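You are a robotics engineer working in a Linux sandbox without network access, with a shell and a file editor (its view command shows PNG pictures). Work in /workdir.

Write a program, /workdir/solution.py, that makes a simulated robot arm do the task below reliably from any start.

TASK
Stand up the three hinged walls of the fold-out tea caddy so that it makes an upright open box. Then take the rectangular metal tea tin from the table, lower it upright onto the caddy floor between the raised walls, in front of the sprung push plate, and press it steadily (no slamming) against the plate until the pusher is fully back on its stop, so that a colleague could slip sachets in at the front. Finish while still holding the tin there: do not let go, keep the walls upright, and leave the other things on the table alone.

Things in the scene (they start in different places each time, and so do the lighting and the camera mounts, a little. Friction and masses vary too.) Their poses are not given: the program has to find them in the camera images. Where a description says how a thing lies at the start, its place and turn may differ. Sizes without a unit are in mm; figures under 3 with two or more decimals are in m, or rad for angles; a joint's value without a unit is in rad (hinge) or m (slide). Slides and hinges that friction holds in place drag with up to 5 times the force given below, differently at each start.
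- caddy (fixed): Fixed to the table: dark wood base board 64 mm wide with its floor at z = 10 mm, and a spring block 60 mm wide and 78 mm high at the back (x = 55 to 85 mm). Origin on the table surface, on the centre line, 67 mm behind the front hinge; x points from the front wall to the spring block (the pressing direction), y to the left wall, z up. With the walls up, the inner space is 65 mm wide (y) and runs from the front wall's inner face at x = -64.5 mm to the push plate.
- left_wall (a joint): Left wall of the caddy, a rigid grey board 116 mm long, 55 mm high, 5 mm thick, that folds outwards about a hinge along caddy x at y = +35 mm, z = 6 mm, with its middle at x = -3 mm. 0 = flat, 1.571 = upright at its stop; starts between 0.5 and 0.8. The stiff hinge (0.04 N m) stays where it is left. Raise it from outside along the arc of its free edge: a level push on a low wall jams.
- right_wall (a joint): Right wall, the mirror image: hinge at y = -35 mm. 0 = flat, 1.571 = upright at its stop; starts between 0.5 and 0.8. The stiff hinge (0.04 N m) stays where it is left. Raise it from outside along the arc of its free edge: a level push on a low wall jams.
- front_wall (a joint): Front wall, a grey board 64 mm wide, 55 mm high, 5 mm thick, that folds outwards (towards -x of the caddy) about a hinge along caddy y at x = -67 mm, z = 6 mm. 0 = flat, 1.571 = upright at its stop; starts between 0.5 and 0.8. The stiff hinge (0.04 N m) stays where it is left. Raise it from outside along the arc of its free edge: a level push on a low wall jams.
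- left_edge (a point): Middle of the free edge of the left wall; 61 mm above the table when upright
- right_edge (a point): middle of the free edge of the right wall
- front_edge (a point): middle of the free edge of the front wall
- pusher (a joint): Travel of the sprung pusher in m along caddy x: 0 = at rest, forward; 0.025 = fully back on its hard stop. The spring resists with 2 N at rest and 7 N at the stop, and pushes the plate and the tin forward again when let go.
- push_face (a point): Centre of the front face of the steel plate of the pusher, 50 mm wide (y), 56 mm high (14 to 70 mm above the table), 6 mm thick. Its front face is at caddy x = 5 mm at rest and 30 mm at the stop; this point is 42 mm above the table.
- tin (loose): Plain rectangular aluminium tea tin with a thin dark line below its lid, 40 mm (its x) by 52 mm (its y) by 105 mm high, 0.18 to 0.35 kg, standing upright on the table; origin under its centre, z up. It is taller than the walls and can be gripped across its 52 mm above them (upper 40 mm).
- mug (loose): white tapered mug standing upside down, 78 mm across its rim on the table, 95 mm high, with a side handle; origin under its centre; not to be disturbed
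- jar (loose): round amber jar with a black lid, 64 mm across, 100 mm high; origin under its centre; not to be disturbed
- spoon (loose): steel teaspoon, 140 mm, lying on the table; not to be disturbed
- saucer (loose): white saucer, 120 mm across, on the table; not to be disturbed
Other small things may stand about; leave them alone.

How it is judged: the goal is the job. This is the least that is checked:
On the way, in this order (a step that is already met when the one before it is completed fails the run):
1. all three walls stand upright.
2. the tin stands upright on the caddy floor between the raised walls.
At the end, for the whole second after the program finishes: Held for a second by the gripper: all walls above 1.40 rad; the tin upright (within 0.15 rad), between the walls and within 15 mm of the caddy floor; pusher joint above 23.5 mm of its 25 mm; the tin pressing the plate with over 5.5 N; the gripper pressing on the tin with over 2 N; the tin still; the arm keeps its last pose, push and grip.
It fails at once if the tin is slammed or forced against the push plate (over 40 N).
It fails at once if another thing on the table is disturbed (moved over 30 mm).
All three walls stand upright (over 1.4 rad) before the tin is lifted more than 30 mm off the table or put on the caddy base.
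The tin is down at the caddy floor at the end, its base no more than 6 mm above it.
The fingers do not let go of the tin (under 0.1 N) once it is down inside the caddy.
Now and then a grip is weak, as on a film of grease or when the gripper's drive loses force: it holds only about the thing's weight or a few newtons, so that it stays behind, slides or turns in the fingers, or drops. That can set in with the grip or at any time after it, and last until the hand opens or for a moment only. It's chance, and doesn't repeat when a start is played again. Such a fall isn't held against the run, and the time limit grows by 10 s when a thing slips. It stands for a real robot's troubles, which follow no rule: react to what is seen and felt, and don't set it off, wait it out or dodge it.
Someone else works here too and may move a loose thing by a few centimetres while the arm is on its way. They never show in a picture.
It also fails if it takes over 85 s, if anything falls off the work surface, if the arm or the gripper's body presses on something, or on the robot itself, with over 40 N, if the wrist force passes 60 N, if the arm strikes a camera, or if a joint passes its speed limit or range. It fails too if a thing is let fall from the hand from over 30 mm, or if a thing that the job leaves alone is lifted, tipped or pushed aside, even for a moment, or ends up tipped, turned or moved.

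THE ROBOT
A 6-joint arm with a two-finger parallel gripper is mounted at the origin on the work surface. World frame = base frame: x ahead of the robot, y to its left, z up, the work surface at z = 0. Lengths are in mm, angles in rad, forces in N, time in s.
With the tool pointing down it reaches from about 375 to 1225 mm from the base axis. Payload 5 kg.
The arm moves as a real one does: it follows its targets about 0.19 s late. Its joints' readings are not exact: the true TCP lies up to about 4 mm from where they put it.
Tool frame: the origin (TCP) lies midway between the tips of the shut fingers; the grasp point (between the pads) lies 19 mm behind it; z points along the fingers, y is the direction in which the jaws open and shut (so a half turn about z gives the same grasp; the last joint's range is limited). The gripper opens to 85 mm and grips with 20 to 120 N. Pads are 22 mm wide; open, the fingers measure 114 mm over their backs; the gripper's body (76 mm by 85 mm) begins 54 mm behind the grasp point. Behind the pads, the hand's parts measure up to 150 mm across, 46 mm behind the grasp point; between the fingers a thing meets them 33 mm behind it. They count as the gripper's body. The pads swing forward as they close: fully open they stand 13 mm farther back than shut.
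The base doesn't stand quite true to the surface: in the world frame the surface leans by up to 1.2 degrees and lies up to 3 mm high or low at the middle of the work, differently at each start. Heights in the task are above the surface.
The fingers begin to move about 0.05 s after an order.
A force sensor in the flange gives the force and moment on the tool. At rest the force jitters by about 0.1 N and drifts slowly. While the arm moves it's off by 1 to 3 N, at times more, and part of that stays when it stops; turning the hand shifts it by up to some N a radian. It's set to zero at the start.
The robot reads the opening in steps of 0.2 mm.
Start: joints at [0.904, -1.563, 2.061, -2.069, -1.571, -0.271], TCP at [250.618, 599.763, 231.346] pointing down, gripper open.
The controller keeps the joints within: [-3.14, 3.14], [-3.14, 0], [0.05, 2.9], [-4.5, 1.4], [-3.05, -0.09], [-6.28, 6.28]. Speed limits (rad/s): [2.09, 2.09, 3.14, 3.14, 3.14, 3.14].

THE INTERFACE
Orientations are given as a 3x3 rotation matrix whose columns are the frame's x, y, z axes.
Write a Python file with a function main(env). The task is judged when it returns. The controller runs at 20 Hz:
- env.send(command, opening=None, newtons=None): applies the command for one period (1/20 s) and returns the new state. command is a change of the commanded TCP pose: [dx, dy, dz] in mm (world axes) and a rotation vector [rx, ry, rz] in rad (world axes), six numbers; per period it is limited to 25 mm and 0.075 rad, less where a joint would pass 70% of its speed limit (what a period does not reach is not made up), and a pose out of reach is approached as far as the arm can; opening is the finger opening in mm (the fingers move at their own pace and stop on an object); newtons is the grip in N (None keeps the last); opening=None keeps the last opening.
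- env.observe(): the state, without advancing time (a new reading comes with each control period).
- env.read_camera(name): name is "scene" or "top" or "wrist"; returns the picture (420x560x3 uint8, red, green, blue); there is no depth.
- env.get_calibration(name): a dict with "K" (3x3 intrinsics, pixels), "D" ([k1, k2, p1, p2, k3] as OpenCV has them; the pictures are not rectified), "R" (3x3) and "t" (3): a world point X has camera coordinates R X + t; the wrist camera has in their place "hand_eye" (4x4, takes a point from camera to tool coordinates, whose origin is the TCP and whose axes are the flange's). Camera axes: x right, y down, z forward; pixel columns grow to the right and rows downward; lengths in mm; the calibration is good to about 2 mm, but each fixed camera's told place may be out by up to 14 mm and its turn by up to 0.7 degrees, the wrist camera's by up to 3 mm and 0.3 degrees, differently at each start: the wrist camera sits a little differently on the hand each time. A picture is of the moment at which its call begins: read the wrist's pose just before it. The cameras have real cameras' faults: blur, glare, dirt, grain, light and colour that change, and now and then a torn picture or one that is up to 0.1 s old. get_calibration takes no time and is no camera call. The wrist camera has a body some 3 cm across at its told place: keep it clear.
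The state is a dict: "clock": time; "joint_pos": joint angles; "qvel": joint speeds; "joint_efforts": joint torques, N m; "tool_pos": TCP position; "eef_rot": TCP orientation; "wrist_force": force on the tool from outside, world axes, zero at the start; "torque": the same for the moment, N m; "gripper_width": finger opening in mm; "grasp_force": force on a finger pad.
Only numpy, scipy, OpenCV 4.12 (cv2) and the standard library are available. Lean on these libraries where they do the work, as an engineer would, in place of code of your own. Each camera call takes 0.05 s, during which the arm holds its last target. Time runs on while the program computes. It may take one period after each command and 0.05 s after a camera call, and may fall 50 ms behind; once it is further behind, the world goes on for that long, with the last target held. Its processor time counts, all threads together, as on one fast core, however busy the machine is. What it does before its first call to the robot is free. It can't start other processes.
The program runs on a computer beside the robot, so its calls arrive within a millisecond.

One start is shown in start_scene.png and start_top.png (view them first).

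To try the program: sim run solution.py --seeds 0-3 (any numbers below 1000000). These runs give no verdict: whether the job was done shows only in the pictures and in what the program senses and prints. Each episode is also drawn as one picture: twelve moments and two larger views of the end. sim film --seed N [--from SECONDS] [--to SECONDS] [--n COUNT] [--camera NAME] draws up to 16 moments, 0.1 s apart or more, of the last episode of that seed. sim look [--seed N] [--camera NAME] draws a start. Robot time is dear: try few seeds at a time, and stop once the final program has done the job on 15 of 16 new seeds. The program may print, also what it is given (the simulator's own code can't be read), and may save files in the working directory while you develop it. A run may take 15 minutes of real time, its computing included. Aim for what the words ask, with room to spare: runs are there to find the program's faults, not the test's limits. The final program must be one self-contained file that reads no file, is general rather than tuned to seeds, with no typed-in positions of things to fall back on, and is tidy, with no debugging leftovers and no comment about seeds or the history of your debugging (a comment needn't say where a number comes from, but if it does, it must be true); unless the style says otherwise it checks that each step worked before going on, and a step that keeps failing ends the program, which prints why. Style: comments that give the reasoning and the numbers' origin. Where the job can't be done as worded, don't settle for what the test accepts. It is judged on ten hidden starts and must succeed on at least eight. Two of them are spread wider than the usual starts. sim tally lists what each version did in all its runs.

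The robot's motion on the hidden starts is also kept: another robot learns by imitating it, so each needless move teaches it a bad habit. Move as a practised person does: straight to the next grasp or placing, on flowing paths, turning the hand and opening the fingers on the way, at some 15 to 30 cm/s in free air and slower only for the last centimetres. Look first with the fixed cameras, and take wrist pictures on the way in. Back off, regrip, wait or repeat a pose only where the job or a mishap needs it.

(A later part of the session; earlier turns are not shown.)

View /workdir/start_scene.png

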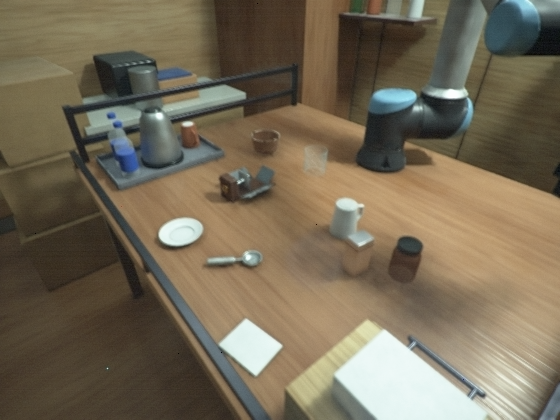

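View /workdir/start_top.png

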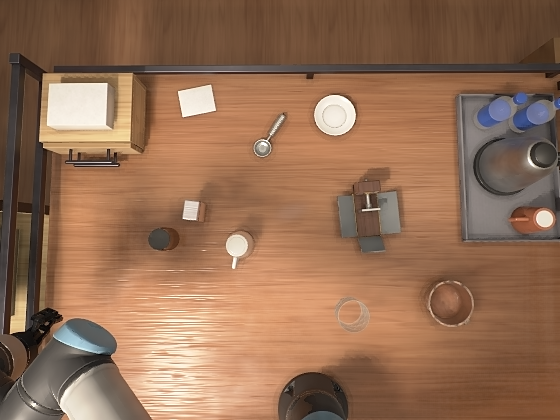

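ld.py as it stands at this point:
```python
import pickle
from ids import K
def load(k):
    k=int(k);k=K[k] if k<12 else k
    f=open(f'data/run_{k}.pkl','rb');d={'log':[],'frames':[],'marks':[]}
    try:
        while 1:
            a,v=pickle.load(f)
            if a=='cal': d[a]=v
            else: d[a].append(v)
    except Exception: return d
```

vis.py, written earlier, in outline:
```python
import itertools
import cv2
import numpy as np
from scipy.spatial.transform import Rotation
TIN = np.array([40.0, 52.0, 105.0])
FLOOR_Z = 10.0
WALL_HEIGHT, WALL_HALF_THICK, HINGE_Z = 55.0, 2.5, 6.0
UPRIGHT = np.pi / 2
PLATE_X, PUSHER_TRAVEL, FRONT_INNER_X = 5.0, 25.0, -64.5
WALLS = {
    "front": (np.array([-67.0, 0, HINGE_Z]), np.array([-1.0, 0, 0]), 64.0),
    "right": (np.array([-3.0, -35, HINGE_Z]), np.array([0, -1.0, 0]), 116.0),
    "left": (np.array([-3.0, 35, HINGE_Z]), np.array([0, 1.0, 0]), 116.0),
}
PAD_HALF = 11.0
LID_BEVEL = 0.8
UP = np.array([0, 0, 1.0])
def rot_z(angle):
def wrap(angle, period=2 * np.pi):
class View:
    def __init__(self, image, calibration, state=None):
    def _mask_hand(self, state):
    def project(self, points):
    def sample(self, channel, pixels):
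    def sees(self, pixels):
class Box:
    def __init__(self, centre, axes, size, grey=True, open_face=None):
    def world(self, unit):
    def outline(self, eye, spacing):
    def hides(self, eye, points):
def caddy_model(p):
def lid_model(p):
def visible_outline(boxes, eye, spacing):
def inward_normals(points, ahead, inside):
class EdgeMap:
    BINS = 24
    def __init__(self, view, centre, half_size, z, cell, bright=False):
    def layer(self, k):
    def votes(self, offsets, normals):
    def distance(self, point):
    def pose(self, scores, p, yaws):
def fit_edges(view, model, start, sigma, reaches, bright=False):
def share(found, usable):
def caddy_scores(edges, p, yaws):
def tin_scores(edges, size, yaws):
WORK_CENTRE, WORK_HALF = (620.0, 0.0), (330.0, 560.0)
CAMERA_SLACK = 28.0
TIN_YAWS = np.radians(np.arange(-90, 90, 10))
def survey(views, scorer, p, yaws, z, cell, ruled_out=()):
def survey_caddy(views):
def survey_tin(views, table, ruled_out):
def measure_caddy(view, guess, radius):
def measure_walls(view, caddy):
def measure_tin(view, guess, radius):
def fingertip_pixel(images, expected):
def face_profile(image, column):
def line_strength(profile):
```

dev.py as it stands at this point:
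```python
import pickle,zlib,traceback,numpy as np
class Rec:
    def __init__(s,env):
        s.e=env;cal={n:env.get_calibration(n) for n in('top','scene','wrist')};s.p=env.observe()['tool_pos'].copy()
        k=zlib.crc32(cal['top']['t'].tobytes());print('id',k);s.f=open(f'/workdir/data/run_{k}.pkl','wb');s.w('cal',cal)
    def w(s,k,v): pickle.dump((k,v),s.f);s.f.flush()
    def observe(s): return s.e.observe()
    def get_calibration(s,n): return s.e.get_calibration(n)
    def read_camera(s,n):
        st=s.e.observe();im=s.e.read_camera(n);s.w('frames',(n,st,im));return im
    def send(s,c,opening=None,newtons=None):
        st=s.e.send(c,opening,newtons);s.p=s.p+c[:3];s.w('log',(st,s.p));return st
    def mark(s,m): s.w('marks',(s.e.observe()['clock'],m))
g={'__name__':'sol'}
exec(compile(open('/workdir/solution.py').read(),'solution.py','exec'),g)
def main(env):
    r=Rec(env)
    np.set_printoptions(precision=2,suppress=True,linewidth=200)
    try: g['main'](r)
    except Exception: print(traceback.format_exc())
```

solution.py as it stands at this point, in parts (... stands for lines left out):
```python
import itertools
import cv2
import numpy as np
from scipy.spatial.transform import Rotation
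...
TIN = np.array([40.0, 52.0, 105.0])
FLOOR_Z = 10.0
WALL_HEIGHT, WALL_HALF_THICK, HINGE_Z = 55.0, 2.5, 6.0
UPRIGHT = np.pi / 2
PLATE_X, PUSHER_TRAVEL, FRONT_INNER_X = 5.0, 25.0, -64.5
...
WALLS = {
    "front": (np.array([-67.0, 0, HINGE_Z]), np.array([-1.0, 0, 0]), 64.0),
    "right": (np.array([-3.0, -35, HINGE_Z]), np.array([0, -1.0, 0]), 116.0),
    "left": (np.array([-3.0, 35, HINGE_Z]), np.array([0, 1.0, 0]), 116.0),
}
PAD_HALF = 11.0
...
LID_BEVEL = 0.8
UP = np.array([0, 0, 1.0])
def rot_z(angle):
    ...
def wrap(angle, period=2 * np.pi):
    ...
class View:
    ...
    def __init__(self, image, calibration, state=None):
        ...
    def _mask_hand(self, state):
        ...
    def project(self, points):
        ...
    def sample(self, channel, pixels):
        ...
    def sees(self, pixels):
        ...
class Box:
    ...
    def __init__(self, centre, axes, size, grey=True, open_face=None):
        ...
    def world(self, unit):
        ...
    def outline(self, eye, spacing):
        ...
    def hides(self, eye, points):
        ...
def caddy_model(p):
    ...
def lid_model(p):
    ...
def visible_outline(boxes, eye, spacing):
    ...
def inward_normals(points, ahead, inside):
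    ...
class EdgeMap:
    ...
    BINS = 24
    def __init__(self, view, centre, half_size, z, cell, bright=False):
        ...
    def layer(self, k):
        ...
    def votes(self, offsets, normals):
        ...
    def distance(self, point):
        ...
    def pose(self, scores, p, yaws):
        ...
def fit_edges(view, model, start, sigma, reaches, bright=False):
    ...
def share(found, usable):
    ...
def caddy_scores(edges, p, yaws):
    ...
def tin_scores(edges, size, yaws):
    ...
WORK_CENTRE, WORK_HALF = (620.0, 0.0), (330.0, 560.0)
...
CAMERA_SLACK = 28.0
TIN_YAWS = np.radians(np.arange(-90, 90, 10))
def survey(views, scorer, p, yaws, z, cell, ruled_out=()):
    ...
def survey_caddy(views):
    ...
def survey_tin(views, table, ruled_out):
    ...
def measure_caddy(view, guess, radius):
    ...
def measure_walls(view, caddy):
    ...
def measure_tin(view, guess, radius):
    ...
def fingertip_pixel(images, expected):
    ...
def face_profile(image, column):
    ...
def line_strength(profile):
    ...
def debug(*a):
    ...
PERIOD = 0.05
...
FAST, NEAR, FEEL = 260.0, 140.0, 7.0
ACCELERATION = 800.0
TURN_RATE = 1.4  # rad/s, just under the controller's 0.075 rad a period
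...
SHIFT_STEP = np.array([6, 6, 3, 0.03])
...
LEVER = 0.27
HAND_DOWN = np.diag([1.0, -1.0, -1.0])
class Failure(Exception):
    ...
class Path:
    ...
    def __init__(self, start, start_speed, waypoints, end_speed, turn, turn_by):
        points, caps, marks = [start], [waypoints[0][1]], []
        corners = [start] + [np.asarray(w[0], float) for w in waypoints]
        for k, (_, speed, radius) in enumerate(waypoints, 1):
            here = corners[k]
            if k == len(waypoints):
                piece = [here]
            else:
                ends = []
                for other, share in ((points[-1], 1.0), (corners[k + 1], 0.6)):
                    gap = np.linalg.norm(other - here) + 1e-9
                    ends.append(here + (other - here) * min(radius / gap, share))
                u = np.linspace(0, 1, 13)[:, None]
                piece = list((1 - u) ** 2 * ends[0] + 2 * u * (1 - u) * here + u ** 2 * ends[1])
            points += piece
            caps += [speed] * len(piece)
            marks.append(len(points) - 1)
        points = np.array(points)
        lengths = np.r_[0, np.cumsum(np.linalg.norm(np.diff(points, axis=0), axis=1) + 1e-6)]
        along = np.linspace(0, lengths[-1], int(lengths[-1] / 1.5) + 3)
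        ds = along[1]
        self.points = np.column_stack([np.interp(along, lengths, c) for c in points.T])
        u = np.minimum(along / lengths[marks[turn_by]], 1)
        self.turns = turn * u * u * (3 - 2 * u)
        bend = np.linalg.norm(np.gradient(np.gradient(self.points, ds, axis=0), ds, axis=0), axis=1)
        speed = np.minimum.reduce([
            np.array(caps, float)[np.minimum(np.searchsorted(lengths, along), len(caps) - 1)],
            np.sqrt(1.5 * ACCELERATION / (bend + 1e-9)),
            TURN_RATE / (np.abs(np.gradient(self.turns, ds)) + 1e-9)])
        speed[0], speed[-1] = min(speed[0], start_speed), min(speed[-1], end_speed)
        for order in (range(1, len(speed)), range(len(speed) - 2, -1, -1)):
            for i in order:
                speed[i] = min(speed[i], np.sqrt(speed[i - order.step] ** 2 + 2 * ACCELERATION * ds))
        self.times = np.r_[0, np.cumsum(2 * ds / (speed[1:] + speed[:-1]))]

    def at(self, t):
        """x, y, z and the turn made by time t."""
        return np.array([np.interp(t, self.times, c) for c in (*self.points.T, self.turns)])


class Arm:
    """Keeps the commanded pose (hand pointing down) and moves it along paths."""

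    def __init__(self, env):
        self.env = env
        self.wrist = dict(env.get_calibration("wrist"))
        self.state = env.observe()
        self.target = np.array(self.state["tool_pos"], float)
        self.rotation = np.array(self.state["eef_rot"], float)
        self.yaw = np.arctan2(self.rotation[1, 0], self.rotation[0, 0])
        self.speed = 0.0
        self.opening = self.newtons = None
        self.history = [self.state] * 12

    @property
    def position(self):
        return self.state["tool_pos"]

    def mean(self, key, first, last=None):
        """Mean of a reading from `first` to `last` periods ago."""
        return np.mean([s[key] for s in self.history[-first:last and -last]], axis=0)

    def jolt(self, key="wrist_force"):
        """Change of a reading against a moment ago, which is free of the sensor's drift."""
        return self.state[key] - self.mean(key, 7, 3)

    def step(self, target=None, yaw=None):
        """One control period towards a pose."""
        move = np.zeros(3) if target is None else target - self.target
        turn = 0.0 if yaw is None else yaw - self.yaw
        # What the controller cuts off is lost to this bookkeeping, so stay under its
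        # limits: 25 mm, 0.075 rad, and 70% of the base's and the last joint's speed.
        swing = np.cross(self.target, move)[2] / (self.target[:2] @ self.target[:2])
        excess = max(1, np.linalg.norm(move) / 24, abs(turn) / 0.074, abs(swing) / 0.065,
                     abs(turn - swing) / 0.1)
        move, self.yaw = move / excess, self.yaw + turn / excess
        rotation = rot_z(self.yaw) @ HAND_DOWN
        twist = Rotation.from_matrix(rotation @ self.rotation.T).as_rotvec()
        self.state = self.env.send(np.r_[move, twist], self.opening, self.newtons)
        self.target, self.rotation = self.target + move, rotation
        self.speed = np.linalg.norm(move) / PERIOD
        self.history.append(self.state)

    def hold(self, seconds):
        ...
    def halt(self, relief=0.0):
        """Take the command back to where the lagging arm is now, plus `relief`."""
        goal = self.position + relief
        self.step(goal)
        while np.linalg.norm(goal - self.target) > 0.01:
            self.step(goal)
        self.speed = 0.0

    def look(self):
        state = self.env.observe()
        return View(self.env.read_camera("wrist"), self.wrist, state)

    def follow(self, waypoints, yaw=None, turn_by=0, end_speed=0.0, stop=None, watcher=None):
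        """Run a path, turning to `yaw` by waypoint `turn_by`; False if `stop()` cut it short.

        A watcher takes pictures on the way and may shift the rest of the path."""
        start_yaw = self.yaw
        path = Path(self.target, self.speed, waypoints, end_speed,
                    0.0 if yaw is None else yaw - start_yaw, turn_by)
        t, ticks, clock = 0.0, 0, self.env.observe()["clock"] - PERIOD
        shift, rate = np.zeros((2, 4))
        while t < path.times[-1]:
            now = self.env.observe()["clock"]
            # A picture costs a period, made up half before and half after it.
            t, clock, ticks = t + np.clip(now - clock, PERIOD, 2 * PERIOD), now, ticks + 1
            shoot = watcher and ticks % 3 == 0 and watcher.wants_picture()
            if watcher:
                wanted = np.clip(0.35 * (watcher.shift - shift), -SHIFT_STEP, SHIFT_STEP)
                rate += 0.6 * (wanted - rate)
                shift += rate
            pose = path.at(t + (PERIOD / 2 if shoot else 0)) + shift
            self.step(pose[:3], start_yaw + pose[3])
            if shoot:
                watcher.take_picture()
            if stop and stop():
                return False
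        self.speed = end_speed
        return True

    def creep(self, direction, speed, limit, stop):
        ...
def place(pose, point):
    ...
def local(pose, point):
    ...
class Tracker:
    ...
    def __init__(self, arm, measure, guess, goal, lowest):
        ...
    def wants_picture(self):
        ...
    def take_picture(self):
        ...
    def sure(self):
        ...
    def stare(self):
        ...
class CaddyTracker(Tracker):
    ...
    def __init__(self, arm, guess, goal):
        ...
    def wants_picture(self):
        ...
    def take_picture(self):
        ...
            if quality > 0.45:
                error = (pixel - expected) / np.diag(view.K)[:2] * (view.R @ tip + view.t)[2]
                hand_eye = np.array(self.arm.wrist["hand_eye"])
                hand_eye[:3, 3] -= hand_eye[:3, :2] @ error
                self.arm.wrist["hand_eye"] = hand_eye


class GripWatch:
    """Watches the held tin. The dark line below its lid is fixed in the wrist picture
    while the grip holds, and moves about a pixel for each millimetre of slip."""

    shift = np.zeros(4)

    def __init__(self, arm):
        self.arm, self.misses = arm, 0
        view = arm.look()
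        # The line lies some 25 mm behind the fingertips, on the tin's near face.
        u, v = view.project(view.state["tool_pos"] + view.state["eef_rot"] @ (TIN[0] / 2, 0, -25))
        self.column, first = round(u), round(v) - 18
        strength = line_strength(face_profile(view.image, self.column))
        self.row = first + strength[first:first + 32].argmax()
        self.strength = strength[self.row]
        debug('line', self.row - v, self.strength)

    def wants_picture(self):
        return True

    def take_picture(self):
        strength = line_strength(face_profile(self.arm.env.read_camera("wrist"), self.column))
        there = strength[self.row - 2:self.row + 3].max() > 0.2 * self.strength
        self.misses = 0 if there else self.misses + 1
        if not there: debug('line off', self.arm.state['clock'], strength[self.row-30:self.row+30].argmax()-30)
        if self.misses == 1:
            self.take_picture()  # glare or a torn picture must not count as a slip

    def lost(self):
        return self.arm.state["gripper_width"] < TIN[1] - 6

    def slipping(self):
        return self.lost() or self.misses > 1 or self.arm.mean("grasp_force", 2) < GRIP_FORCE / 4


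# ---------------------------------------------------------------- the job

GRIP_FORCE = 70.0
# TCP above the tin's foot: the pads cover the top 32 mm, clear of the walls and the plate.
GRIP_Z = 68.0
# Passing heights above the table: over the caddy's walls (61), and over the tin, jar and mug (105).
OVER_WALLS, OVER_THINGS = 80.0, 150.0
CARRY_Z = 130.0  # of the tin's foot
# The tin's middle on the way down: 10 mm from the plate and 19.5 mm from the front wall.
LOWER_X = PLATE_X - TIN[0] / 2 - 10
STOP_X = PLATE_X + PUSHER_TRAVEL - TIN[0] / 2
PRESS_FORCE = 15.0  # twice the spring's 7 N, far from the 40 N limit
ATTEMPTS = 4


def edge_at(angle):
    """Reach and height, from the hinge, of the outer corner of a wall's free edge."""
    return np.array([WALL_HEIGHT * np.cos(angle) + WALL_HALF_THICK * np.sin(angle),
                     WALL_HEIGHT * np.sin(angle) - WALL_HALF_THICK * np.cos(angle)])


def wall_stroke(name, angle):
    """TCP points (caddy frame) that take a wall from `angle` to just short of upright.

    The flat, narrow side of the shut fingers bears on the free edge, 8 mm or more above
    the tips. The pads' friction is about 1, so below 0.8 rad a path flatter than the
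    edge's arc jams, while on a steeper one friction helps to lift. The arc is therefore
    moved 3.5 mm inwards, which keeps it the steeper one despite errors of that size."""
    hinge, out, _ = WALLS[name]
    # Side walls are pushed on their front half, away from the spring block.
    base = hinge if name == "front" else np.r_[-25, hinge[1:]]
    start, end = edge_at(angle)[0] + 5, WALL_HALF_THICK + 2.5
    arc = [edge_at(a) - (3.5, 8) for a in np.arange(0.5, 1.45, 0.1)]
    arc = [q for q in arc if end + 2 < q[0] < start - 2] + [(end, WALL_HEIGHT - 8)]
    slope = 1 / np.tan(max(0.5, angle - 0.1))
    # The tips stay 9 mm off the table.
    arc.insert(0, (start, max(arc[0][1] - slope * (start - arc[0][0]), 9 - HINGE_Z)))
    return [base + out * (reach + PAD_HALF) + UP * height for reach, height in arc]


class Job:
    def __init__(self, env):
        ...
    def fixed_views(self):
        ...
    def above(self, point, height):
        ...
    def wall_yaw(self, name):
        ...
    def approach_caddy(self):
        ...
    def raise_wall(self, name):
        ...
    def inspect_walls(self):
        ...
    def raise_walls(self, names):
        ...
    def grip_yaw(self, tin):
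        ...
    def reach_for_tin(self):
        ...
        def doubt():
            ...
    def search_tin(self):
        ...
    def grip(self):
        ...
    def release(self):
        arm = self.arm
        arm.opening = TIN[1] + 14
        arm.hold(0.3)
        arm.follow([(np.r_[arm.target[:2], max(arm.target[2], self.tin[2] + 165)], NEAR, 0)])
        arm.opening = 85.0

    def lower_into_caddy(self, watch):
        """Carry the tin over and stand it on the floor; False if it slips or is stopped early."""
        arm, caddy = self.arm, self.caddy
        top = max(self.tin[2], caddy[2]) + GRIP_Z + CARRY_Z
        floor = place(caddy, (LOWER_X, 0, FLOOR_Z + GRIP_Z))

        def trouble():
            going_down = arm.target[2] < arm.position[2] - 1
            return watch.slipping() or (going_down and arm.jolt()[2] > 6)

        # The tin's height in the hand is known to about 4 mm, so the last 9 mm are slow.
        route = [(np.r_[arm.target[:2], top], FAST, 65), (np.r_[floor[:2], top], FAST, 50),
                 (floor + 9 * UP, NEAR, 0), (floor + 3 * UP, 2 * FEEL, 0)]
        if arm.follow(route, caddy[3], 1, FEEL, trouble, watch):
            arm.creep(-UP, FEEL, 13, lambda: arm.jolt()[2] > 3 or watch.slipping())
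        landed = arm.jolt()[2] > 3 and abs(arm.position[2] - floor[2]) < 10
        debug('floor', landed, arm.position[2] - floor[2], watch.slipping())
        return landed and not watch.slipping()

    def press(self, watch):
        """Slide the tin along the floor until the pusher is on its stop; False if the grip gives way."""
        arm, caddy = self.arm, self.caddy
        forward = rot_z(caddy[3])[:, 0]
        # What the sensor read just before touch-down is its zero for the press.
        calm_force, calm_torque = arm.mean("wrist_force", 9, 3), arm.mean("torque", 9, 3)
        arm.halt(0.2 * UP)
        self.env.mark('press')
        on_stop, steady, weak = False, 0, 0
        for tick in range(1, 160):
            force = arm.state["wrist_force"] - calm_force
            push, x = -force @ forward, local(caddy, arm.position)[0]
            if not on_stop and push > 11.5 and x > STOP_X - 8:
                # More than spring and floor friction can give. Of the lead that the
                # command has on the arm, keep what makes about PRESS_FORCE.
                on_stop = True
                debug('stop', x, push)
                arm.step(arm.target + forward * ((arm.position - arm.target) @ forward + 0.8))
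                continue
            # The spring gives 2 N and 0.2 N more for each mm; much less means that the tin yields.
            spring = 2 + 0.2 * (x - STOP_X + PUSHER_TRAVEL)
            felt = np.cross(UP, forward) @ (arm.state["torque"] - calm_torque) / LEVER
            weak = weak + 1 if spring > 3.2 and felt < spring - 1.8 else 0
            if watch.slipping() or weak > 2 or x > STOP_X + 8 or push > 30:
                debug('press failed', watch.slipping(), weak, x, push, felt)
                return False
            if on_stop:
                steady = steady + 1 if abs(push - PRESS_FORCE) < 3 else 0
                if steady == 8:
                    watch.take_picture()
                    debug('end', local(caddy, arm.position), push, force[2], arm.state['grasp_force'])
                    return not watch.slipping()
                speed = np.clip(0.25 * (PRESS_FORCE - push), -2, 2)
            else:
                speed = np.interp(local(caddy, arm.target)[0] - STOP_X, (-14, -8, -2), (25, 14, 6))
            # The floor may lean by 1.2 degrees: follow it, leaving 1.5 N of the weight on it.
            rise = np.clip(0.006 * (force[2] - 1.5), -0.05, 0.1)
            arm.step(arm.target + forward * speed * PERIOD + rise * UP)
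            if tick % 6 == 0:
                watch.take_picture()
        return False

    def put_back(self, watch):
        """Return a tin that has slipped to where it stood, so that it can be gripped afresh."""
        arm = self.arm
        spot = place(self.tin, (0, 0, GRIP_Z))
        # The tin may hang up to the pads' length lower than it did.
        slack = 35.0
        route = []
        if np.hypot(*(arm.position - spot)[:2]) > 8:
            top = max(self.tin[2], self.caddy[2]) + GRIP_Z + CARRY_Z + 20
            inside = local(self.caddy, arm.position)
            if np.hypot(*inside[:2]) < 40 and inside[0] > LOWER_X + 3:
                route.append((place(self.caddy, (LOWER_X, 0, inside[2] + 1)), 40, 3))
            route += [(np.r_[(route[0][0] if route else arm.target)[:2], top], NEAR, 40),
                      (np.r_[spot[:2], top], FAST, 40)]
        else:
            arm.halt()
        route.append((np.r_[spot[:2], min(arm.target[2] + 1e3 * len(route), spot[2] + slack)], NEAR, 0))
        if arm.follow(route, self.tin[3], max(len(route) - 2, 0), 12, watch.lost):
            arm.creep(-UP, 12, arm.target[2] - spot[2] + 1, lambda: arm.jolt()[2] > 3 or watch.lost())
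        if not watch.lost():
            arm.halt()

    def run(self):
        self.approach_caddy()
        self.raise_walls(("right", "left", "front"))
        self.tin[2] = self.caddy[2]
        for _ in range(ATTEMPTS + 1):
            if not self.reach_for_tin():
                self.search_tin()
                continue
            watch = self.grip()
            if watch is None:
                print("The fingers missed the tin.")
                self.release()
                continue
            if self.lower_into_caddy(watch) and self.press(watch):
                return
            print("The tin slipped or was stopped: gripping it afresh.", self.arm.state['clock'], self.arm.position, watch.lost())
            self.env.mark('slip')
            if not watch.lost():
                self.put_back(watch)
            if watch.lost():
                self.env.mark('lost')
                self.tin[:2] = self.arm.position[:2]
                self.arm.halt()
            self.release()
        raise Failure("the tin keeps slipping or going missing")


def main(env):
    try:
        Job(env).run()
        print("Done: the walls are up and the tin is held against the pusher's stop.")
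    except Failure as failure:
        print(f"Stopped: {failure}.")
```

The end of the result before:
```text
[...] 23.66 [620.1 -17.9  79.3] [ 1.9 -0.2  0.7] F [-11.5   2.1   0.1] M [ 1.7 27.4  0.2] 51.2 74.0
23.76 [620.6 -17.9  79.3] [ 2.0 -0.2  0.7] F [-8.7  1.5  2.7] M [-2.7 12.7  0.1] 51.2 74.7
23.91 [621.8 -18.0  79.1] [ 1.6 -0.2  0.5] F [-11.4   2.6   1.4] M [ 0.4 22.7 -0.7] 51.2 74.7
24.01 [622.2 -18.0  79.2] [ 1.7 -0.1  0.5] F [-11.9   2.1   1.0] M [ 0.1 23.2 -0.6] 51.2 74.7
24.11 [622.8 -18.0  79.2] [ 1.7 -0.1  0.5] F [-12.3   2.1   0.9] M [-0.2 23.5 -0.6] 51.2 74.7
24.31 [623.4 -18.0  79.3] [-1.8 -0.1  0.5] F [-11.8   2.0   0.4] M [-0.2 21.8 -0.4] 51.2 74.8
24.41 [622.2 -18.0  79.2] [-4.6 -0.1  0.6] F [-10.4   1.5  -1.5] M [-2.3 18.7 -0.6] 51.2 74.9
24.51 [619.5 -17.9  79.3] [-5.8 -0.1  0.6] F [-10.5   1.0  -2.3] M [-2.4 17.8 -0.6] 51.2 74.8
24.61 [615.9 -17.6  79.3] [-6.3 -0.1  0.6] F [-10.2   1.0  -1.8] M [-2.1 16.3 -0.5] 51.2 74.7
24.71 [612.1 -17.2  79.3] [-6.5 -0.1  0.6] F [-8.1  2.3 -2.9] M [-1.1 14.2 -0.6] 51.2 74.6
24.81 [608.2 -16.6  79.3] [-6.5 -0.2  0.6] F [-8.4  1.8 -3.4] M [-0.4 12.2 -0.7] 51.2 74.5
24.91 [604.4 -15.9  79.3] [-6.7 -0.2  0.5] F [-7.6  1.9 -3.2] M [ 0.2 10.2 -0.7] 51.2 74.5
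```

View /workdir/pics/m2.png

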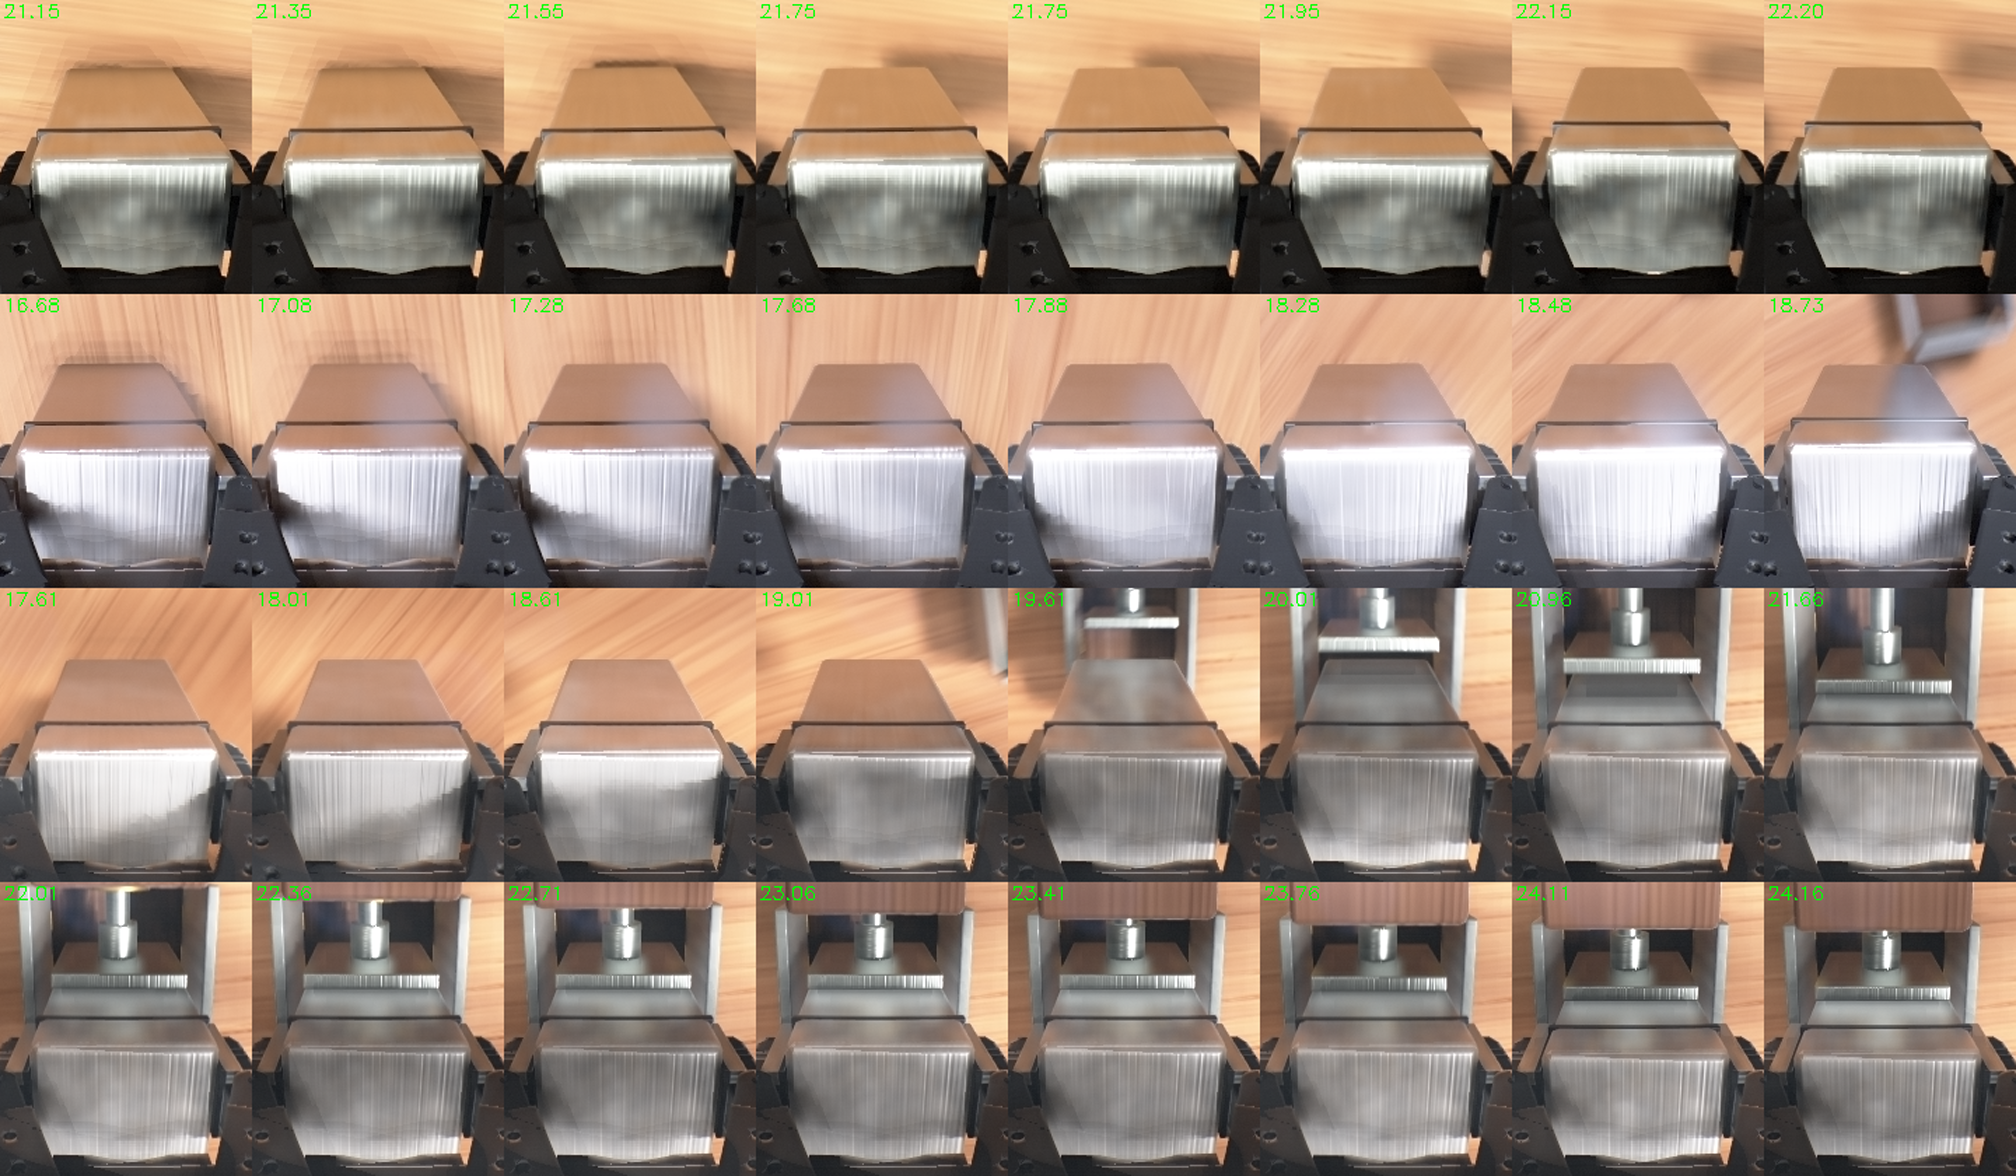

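```bash
cd /workdir; cat > t6.py <<'E'
from ld import *
from vis import *
import glob
R={0:([617.9,-209.65,-5.58],(.87,8.79),11.8,78.6),5:(0,(.2,.14),8.74,74.81),6:(0,(.86,7.13),10.23,73.85),7:(0,(-3.48,6.12),11,77.05)}
E={0:(11.8,78.6),5:(8.74,74.81),6:(10.23,73.85),7:(11,77.05),934870400:(10.93,80.03),2107829219:(9.23,69.68),377128970:(9.55,74.59),1436086895:(9.16,69.9),3364684488:(10.44,78.51),1651479937:(10.28,77.16),165291326:(10.74,78.25),3941783845:(9.41,75.47)}
for k,(x,z) in E.items():
    d=load(k);f=[q for q in d['frames'] if q[0]=='wrist'];cal=dict(d['cal']['wrist'])
    v=View(f[2][2],cal,f[2][1]);tip=v.state['tool_pos']+v.state['eef_rot']@(11,0,0);e=v.project(tip);px,_=fingertip_pixel([q[2] for q in f[:3]],e)
    H=np.array(cal['hand_eye']);H[:3,3]-=H[:3,:2]@((px-e)/np.diag(v.K)[:2]*(v.R@tip+v.t)[2]);cal['hand_eye']=H
    out=[]
    for q in (f[-1],):
        v=View(q[2],cal,q[1]);u,r0=v.project(v.state['tool_pos']+v.state['eef_rot']@(20,0,-25))
        st=line_strength(face_profile(q[2],round(u)));a=round(r0)-18;row=a+st[a:a+32].argmax()
        g=np.log(q[2][...,1:].mean(2)+25);rs=np.minimum(g[row-3],g[row+3])-g[row-1:row+2].min(0)
        on=np.flatnonzero(np.convolve(rs,np.ones(3)/3,'same')[round(u)-80:round(u)+80]>.4*st[row])
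        for zl in (95,100,105):
            xs=np.linspace(5,35,301);P=v.state['tool_pos']+np.c_[xs,0*xs,0*xs+z-zl]@v.state['eef_rot'].T
            out.append(round(x+xs[np.abs(v.project(P)[:,1]-row).argmin()],1))
    print(k,x,z,row-r0,out,on[-1]-on[0])
E
python3 t6.py
```

```text
0 11.8 78.6 -4.609147270499392 [np.float64(30.4), np.float64(32.4), np.float64(34.4)] 113
5 8.74 74.81 -5.190683161474652 [np.float64(29.2), np.float64(31.0), np.float64(32.8)] 124
6 10.23 73.85 -6.609190014994027 [np.float64(31.6), np.float64(33.5), np.float64(35.4)] 122
7 11 77.05 -4.420976989393978 [np.float64(30.2), np.float64(32.1), np.float64(34.1)] 121
934870400 10.93 80.03 -5.81392445697972 [np.float64(29.6), np.float64(31.5), np.float64(33.4)] 120
2107829219 9.23 69.68 -4.404483958651383 [np.float64(31.2), np.float64(33.2), np.float64(35.1)] 123
377128970 9.55 74.59 -6.812822527793855 [np.float64(30.8), np.float64(32.7), np.float64(34.7)] 119
1436086895 9.16 69.9 -6.829886345352264 [np.float64(32.2), np.float64(34.1), np.float64(36.0)] 130
3364684488 10.44 78.51 -3.4205360643140637 [np.float64(28.4), np.float64(30.5), np.float64(32.5)] 121
1651479937 10.28 77.16 -6.809673383168246 [np.float64(30.6), np.float64(32.5), np.float64(34.3)] 120
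165291326 10.74 78.25 -5.212292066354394 [np.float64(29.7), np.float64(31.7), np.float64(33.7)] 121
3941783845 9.41 75.47 -4.824977590480728 [np.float64(29.4), np.float64(31.3), np.float64(33.3)] 124
```

```bash
cd /workdir; python3 - <<'E'
s=open('mot.py').read()
def rep(a,b):
    global s
    assert s.count(a)==1,(s.count(a),a)
    s=s.replace(a,b)
def between(a,b,new):
    global s
    i=s.index(a);j=s.index(b,i);s=s[:i]+new+s[j:]
rep("self.turns = turn * u * u * (3 - 2 * u)","self.turns = np.outer(u * u * (3 - 2 * u), turn)")
rep("TURN_RATE / (np.abs(np.gradient(self.turns, ds)) + 1e-9)])","TURN_RATE / (np.linalg.norm(np.gradient(self.turns, ds, axis=0), axis=1) + 1e-9)])")
rep('''"""x, y, z and the turn made by time t."""''','''"""x, y, z and the turns (yaw, pitch) made by time t."""''')
rep("(*self.points.T, self.turns)","(*self.points.T, *self.turns.T)")
between("class Arm:","    @property",'''class Arm:
    """Keeps the commanded pose and moves it along paths. The hand points down, turned by
    `yaw`; `pitch` leans it about the jaws' axis, its top towards the camera's side."""

    def __init__(self, env):
        self.env = env
        self.wrist = dict(env.get_calibration("wrist"))
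        self.state = env.observe()
        self.target = np.array(self.state["tool_pos"], float)
        self.rotation = np.array(self.state["eef_rot"], float)
        self.yaw, self.pitch = np.arctan2(self.rotation[1, 0], self.rotation[0, 0]), 0.0
        self.speed = 0.0
        self.opening = self.newtons = None
        self.history = [self.state] * 12

''')
between("    def step(self","    def hold",'''    def step(self, target=None, angles=None):
        """One control period towards a position and (yaw, pitch)."""
        move = np.zeros(3) if target is None else target - self.target
        turn = np.zeros(2) if angles is None else angles - (self.yaw, self.pitch)
        # What the controller cuts off is lost to this bookkeeping, so stay under its
        # limits: 25 mm, 0.075 rad, and 70% of the base's and the last joint's speed.
        swing = np.cross(self.target, move)[2] / (self.target[:2] @ self.target[:2])
        excess = max(1, np.linalg.norm(move) / 24, np.linalg.norm(turn) / 0.074,
                     abs(swing) / 0.065, abs(turn[0] - swing) / 0.1)
        move = move / excess
        self.yaw, self.pitch = (self.yaw, self.pitch) + turn / excess
        rotation = Rotation.from_euler("ZY", (self.yaw, self.pitch)).as_matrix() @ HAND_DOWN
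        twist = Rotation.from_matrix(rotation @ self.rotation.T).as_rotvec()
        self.state = self.env.send(np.r_[move, twist], self.opening, self.newtons)
        self.target, self.rotation = self.target + move, rotation
        self.speed = np.linalg.norm(move) / PERIOD
        self.history.append(self.state)

''')
rep("    def look(self):",'''    def brake(self):
        """Come to rest gently, straight on."""
        velocity = (self.position - self.history[-3]["tool_pos"]) / (
            self.state["clock"] - self.history[-3]["clock"])
        count = int(np.linalg.norm(velocity) / (1.5 * ACCELERATION * PERIOD))
        for part in np.linspace(1, 0, count + 2)[1:]:
            self.step(self.target + velocity * part * PERIOD)

    def look(self):''')
rep("end_speed=0.0, stop=None, watcher=None):","end_speed=0.0, stop=None, watcher=None,\n               pitch=0.0):")
rep('''turning to `yaw` by waypoint `turn_by`; False if `stop()` cut it short.

        A watcher takes pictures on the way and may shift the rest of the path."""
        start_yaw = self.yaw
        path = Path(self.target, self.speed, waypoints, end_speed,
                    0.0 if yaw is None else yaw - start_yaw, turn_by)''','''reaching `yaw` and `pitch` by waypoint `turn_by`; False if `stop()`
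        cut it short. A watcher takes pictures on the way and may shift the rest of the path."""
        angles = np.array([self.yaw, self.pitch])
        turn = (self.yaw if yaw is None else yaw, pitch) - angles
        path = Path(self.target, self.speed, waypoints, end_speed, turn, turn_by)''')
rep('''(PERIOD / 2 if shoot else 0)) + shift
            self.step(pose[:3], start_yaw + pose[3])''','''(PERIOD / 2 if shoot else 0)) + np.r_[shift, 0]
            self.step(pose[:3], angles + pose[3:])''')
between("class GripWatch:","# ---------------------------------------------------------------- the job",'''class GripWatch:
    """Watches the held tin. The dark line below its lid is fixed in the wrist picture
    while the grip holds; it moves up the picture when the tin slides down, and down
    the picture when the tin is pushed back."""

    # From the camera's geometry: the line is 44 mm to its side and 123 mm ahead.
    PIXELS_PER_MM_DOWN, PIXELS_PER_MM_BACK = 0.85, 2.3

    def __init__(self, arm):
        self.arm, self.since = arm, len(arm.history)
        view = arm.look()
        # The line lies some 20 mm behind the fingertips, on the tin's near face.
        u, v = view.project(view.state["tool_pos"] + view.state["eef_rot"] @ (TIN[0] / 2, 0, -20))
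        self.column, first = round(u), round(v) - 15
        strength = line_strength(face_profile(view.image, self.column))
        self.row = first + strength[first:first + 30].argmax()
        self.strength = strength[self.row]
        self.mark()

    def mark(self):
        """Count slip from here on."""
        self.first_row, self.moves, self.blind = self.row, 0, 0

    def wants_picture(self):
        return True

    def take_picture(self):
        strength = line_strength(face_profile(self.arm.env.read_camera("wrist"), self.column))
        if strength[self.row - 1:self.row + 2].max() > 0.25 * self.strength:
            self.blind = 0
            return
        # The push plate's edge, 23 rows up, must not be taken for the line.
        row = self.row - 14 + strength[self.row - 14:self.row + 25].argmax()
        debug('line off', self.arm.state['clock'], row - self.row, strength[row] / self.strength)
        if strength[row] > 0.4 * self.strength:
            self.row, self.moves, self.blind = row, self.moves + 1, 0
        else:
            self.blind += 1  # glare or a torn picture, unless it goes on

    def sunk(self):
        return max(self.first_row - self.row, 0) / self.PIXELS_PER_MM_DOWN

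    def pushed_back(self):
        return max(self.row - self.first_row, 0) / self.PIXELS_PER_MM_BACK

    @property
    def shift(self):
        """A tin that hangs lower is carried higher."""
        return np.array([0, 0, self.sunk(), 0])

    def forces(self):
        return np.array([s["grasp_force"] for s in self.arm.history[self.since - 1:]])

    def lost(self):
        return self.arm.state["gripper_width"] < TIN[1] - 6

    def failing(self, patience=6):
        """The tin is gone or keeps moving, or the drive has been weak for `patience` periods."""
        return (self.lost() or self.blind > 2 or self.moves > 3
                or self.forces()[-patience:].max() < GRIP_FORCE / 2)

    def unfit_to_press(self):
        """The tin has slid in the air, and either far or with the drive at full force.
        Then the pads may be greasy, and once in the caddy there is no regripping."""
        moved = abs(self.row - self.first_row) > 2
        return moved and (self.sunk() > 12 or self.forces().min() > 0.85 * GRIP_FORCE)


''')
between("    def lower_into_caddy","    def run(self)",'''    def lower_into_caddy(self, watch):
        """Carry the tin over and stand it on the floor; False if it slips or is stopped early."""
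        arm, caddy = self.arm, self.caddy
        start = arm.target
        top = max(self.tin[2], caddy[2]) + GRIP_Z + CARRY_Z
        floor = place(caddy, (LOWER_X, 0, FLOOR_Z + GRIP_Z))

        def slipped():
            # Just off the table, turning back at once costs less than a fall.
            just_lifted = np.linalg.norm(arm.position - start) < 25
            return watch.failing(2 if just_lifted else 6) or watch.unfit_to_press()

        def trouble():
            return slipped() or (arm.target[2] < arm.position[2] - 1 and arm.jolt()[2] > 6)

        # The floor is met between 4 mm early and 8 mm late, so the last 9 mm are slow.
        route = [(np.r_[start[:2], top], FAST, 65), (np.r_[floor[:2], top], FAST, 50),
                 (floor + 9 * UP, NEAR, 0), (floor + 3 * UP, 2 * FEEL, 0)]
        if np.hypot(*(start - floor)[:2]) < 25:  # it fell into the caddy and stands there
            route = [(np.r_[start[:2], floor[2] + 6], NEAR, 3), (floor + 6 * UP, 40, 3), route[-1]]
        if arm.follow(route, caddy[3], 1, FEEL, trouble, watch):
            arm.creep(-UP, FEEL, 16, lambda: arm.jolt()[2] > 3 or slipped())
        landed = arm.jolt()[2] > 3 and abs(arm.position[2] - floor[2] - watch.sunk()) < 14
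        debug('floor', landed, arm.position[2] - floor[2], watch.sunk(), slipped())
        return landed and not slipped()

    def press(self, watch):
        """Slide the tin along the floor until the pusher is on its stop; False if the grip gives way."""
        arm, caddy = self.arm, self.caddy
        # What the sensor read just before touch-down is its zero for the press.
        calm = arm.mean("wrist_force", 9, 3), arm.mean("torque", 9, 3)
        arm.halt(0.2 * UP)
        watch.mark()
        self.env.mark('press')
        for _ in range(ATTEMPTS):
            if not self.push_to_stop(watch, *calm):
                return False
            # A tin that has turned in the fingers leans on the plate's top edge, 25 mm below
            # the line, and the hand has gone that much further. Unslipped tins stopped
            # within 2 mm (0.08 rad) of STOP_X.
            extra = local(caddy, arm.position)[0] - STOP_X - watch.pushed_back()
            lean = extra / 25 + arm.pitch * 0.75
            debug('lean', lean, watch.pushed_back())
            if lean < (0.07 if watch.moves else 0.12):
                return True
            print("The tin has turned in the fingers: setting it upright.")
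            back = arm.target + rot_z(caddy[3]) @ (-12, 0, 1)
            arm.follow([(back, 25, 0)], pitch=arm.pitch - lean)
        return False

    def push_to_stop(self, watch, calm_force, calm_torque):
        """Push at falling speed, then settle at PRESS_FORCE; True once that is steady."""
        arm, caddy = self.arm, self.caddy
        forward = rot_z(caddy[3])[:, 0]
        on_stop, steady, weak = False, 0, 0
        for tick in range(1, 200):
            force = arm.state["wrist_force"] - calm_force
            push = -force @ forward
            short = STOP_X + watch.pushed_back() - local(caddy, arm.position)[0]
            if not on_stop and push > 11.5 and short < 8:
                # More than spring and floor friction can give. Of the lead that the
                # command has on the arm, keep what makes about PRESS_FORCE.
                on_stop = True
                debug('stop', -short, push)
                arm.step(arm.target + forward * ((arm.position - arm.target) @ forward + 0.8))
                continue
            # The spring gives 7 N at the stop and 0.2 N less for each mm short of it.
            # Much less than that for half a second means that the tin yields instead.
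            spring = 7 - 0.2 * max(short, 0)
            felt = np.cross(UP, forward) @ (arm.state["torque"] - calm_torque) / LEVER
            weak = weak + 1 if spring > 3.2 and felt < spring - 2 else 0
            if watch.failing() or watch.pushed_back() > 12 or weak > 8 or short < -9 or push > 30:
                debug('press failed', watch.failing(), weak, short, push, felt, watch.pushed_back())
                return False
            on_stop = on_stop and weak == 0
            if on_stop:
                steady = steady + 1 if abs(push - PRESS_FORCE) < 3 else 0
                if steady == 6:
                    debug('end', local(caddy, arm.position), push, force[2], arm.state['grasp_force'])
                    return True
                speed = np.clip(0.3 * (PRESS_FORCE - push), -2.5, 2.5)
            else:
                speed = np.interp(local(caddy, arm.target)[0] - STOP_X, (-14, -8, -2), (25, 14, 6))
            # The floor may lean by 1.2 degrees: follow it, leaving 1.5 N of the weight on it.
            rise = np.clip(0.006 * (force[2] - 1.5), -0.05, 0.1)
            arm.step(arm.target + forward * speed * PERIOD + rise * UP)
            if tick % 4 == 0:
                watch.take_picture()
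        return False

    def put_back(self, watch):
        """Return a tin that has slipped to where it stood, so that it can be gripped afresh."""
        arm = self.arm
        spot = place(self.tin, (0, 0, GRIP_Z))
        inside = local(self.caddy, arm.position)
        in_caddy = np.hypot(*inside[:2]) < 50
        if in_caddy or np.linalg.norm(arm.position - spot) < 60:
            arm.halt()
        else:
            arm.brake()
        route = []
        if np.hypot(*(arm.target - spot)[:2]) > 8:
            top = max(self.tin[2], self.caddy[2]) + GRIP_Z + CARRY_Z + watch.sunk()
            out = arm.target
            if in_caddy and inside[0] > LOWER_X + 3:  # let the pusher come forward first
                out = place(self.caddy, (LOWER_X, 0, inside[2] + 1))
                route.append((out, 40, 3))
            route += [(np.r_[out[:2], top], NEAR, 40), (np.r_[spot[:2], top], FAST, 40)]
        # Feel for the table from 15 mm above where the tin's foot should meet it.
        height = spot[2] + 15 + (20 if watch.blind else watch.sunk())
        route.append((np.r_[spot[:2], height if route else min(height, arm.target[2])], NEAR, 0))
        watch.mark()
        if arm.follow(route, self.tin[3], max(len(route) - 2, 0), 12, watch.lost, watch):
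            arm.creep(-UP, 12, arm.target[2] - spot[2] + 3, lambda: arm.jolt()[2] > 3 or watch.lost())
        if not watch.lost():
            arm.halt()

''')
open('mot.py','w').write(s)
E
cat vis.py mot.py > solution.py; cat > flt.sh <<'E'
grep -v "^    caddy \[\|drawn\|^    tin \[\|^    \[\|tips\|True -\?[01]\.[0-9]*$\|printed:\|^    grasp\|^    stop"
E
sim run dev.py --seeds 20-31 | sh flt.sh
```

```text
seed 20: ran (26.58 s, 0.18 s of it while the program computed)
  peaks (forces smoothed over 0.04 s; joint_speed as a share of its limit): {'wrist_N': 20.54, 'joint_speed': 0.4}; upsets: ['tin was moved 26 mm at 2.3 s']
    id 1853177373
    floor True 0.06783682871521535 0.0 False
    end [11.47  0.16 78.67] 14.370935538877891 5.097099767047351 75.42553067207336
    lean 0.058732781489211024 0.0
    Done: the walls are up and the tin is held against the pusher's stop.
seed 21: ran (29.51 s, 0.21 s of it while the program computed)
  peaks (forces smoothed over 0.04 s; joint_speed as a share of its limit): {'wrist_N': 20.6, 'joint_speed': 0.41}
    id 3881073823
    floor True 1.6842221774943908 0.0 False
    end [14.23  0.34 79.29] 14.398094837779581 5.189206367278359 75.14173150062561
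    lean 0.16911062032784258 0.0
    The tin has turned in the fingers: setting it upright.
    end [ 5.57  0.17 81.77] 12.424156548743971 6.216838600629764 76.1907148361206
    lean -0.30408164717108443 0.0
    Done: the walls are up and the tin is held against the pusher's stop.
seed 22: ran (26.53 s, 0.23 s of it while the program computed)
  peaks (forces smoothed over 0.04 s; joint_speed as a share of its limit): {'wrist_N': 16.63, 'joint_speed': 0.4}
    id 1722870274
    floor True -2.2552066948026948 0.0 False
    end [10.9   0.4  75.54] 14.43008573067627 4.788813460657629 73.08413743972778
    lean 0.035907485419696884 0.0
    Done: the walls are up and the tin is held against the pusher's stop.
seed 23: ran (28.47 s, 0.22 s of it while the program computed)
  peaks (forces smoothed over 0.04 s; joint_speed as a share of its limit): {'wrist_N': 26.89, 'joint_speed': 0.41}; upsets: ['tin was moved 27 mm at 1.8 s']
    id 1792561488
    floor True 5.28429932628022 0.0 False
    end [13.93  0.09 84.  ] 14.534069654419543 6.322473997521879 75.62379956245422
    lean 0.15700497710222955 0.0
    The tin has turned in the fingers: setting it upright.
    end [ 5.59  0.08 86.07] 12.865496179096354 5.262882924628698 75.70608973503113
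    lean -0.2939866385326961 0.0
    Done: the walls are up and the tin is held against the pusher's stop.
seed 24: ran (28.99 s, 0.24 s of it while the program computed)
  peaks (forces smoothed over 0.04 s; joint_speed as a share of its limit): {'wrist_N': 16.92, 'joint_speed': 0.4}; upsets: ['tin was moved 35 mm at 2.1 s']
    id 2386531693
    floor True -5.736405588618396 0.0 False
    line off 23.8417 4 0.4251303303616549
    line off 24.0917 3 0.5677055680581629
    end [14.08  0.3  72.88] 14.121814811895291 5.084456311398702 75.56069254875183
    lean 0.04144157078894036 3.0434782608695654
    Done: the walls are up and the tin is held against the pusher's stop.
seed 25: ran (27.77 s, 0.17 s of it while the program computed)
  peaks (forces smoothed over 0.04 s; joint_speed as a share of its limit): {'wrist_N': 20.57, 'joint_speed': 0.4}
    id 4087894680
    floor True -2.122092927311897 0.0 False
    end [11.22  0.32 75.49] 14.445686837937592 5.363824535123772 73.9696741104126
    lean 0.04864439432557972 0.0
    Done: the walls are up and the tin is held against the pusher's stop.
seed 26: ran (26.63 s, 0.23 s of it while the program computed)
  peaks (forces smoothed over 0.04 s; joint_speed as a share of its limit): {'wrist_N': 23.62, 'joint_speed': 0.4}
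    id 2535586985
    line off 19.6833 0 0.1834983535859175
    floor True -6.296155995651148 0.0 False
    end [ 7.87  0.25 71.78] 14.54676842258142 5.153768358815752 73.65271210670471
    lean -0.08523369828998056 0.0
    Done: the walls are up and the tin is held against the pusher's stop.
seed 27: ran (28.17 s, 0.22 s of it while the program computed)
  peaks (forces smoothed over 0.04 s; joint_speed as a share of its limit): {'wrist_N': 17.83, 'joint_speed': 0.39}; upsets: ['tin was moved 32 mm at 1.5 s']
    id 918093290
    floor True -4.704451547090542 0.0 False
    end [ 9.18  0.4  73.71] 14.34407816820437 5.331023055904425 73.895663022995
    lean -0.03296785049620375 0.0
    Done: the walls are up and the tin is held against the pusher's stop.
seed 28: ran (44.36 s, 0.21 s of it while the program computed)
  peaks (forces smoothed over 0.04 s; joint_speed as a share of its limit): {'wrist_N': 21.61, 'joint_speed': 0.42}
    id 3464719689
    line off 17.5083 -1 0.23718588100390647
    line off 17.7083 -2 0.2128138812409627
    line off 17.9083 -2 0.19362001332770662
    floor False 45.12046738473771 0.0 True
    The tin slipped or was stopped: gripping it afresh. 17.9083 [593.11  32.98 115.97] False
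    line off 18.2083 -1 0.20072135033051125
    line off 18.4083 -1 0.20070160036116308
    line off 18.6083 -2 0.23586220856070078
    line off 28.6583 -1 0.23804079688178223
    floor True -1.2984535932319972 0.0 False
    line off 30.0083 -1 0.24462135076766342
    line off 30.7583 -1 0.22225490771830045
    line off 31.0083 -1 0.2333045269236155
    line off 31.5083 -1 0.23638954950804514
    line off 32.2583 -1 0.22646969643347845
    line off 32.7083 -1 0.2319524465536913
    line off 32.9583 -1 0.21378021165541863
    press failed True 0 1.734661741812042 9.015906972558406 8.836982952378579 0.0
    The tin slipped or was stopped: gripping it afresh. 32.9583 [624.98  23.3   70.05] False
    line off 33.2083 -1 0.22300310779297672
    line off 33.8083 -1 0.22846338260331378
    Traceback (most recent call last):
      File "/workdir/dev.py", line 19, in main
        try: g['main'](r)
             ~~~~~~~~~^^^
      File "solution.py", line 1124, in main
        Job(env).run()
        ~~~~~~~~~~~~^^
      File "solution.py", line 1108, in run
        if self.lower_into_caddy(watch) and self.press(watch):
           ~~~~~~~~~~~~~~~~~~~~~^^^^^^^
      File "solution.py", line 998, in lower_into_caddy
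        if arm.follow(route, caddy[3], 1, FEEL, trouble, watch):
           ~~~~~~~~~~^^^^^^^^^^^^^^^^^^^^^^^^^^^^^^^^^^^^^^^^^^
      File "solution.py", line 589, in follow
        watcher.take_picture()
        ~~~~~~~~~~~~~~~~~~~~^^
      File "solution.py", line 716, in take_picture
        strength = line_strength(face_profile(self.arm.env.read_camera("wrist"), self.column))
                                              ~~~~~~~~~~~~~~~~~~~~~~~~^^^^^^^^^
      File "/workdir/dev.py", line 10, in read_camera
        st=s.e.observe();im=s.e.read_camera(n);s.w('frames',(n,st,im));return im
                                               ~~~^^^^^^^^^^^^^^^^^^^^
      File "/workdir/dev.py", line 6, in w
        def w(s,k,v): pickle.dump((k,v),s.f);s.f.flush()
                      ~~~~~~~~~~~^^^^^^^^^^^
    OSError: [Errno 27] File too large
seed 29: ran (25.77 s, 0.22 s of it while the program computed)
  peaks (forces smoothed over 0.04 s; joint_speed as a share of its limit): {'wrist_N': 14.06, 'joint_speed': 0.47}
    id 740997399
    floor True -1.789490475075766 0.0 False
    end [10.48  0.13 76.26] 13.877931397446156 4.9880680182628545 73.61587285995483
    lean 0.019381269959722617 0.0
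    Done: the walls are up and the tin is held against the pusher's stop.
seed 30: ran (28.47 s, 0.22 s of it while the program computed)
  peaks (forces smoothed over 0.04 s; joint_speed as a share of its limit): {'wrist_N': 18.33, 'joint_speed': 0.38}
    id 1522890292
    tin not sure
    floor True -6.461994514587232 0.0 False
    end [ 7.63  0.51 72.09] 14.784251790738386 5.037186172680364 75.13320565223694
    lean -0.09476620587673633 0.0
    Done: the walls are up and the tin is held against the pusher's stop.
seed 31: ran (27.92 s, 0.22 s of it while the program computed)
  peaks (forces smoothed over 0.04 s; joint_speed as a share of its limit): {'wrist_N': 21.16, 'joint_speed': 0.4}; upsets: ['tin was moved 18 mm at 1.6 s']
    id 357300072
    floor True -1.0772294211132731 0.0 False
    end [ 9.17  0.19 77.79] 14.092291451798214 4.811837034657316 72.30631828308105
    lean -0.03317526821349752 0.0
    Done: the walls are up and the tin is held against the pusher's stop.
12 run
```

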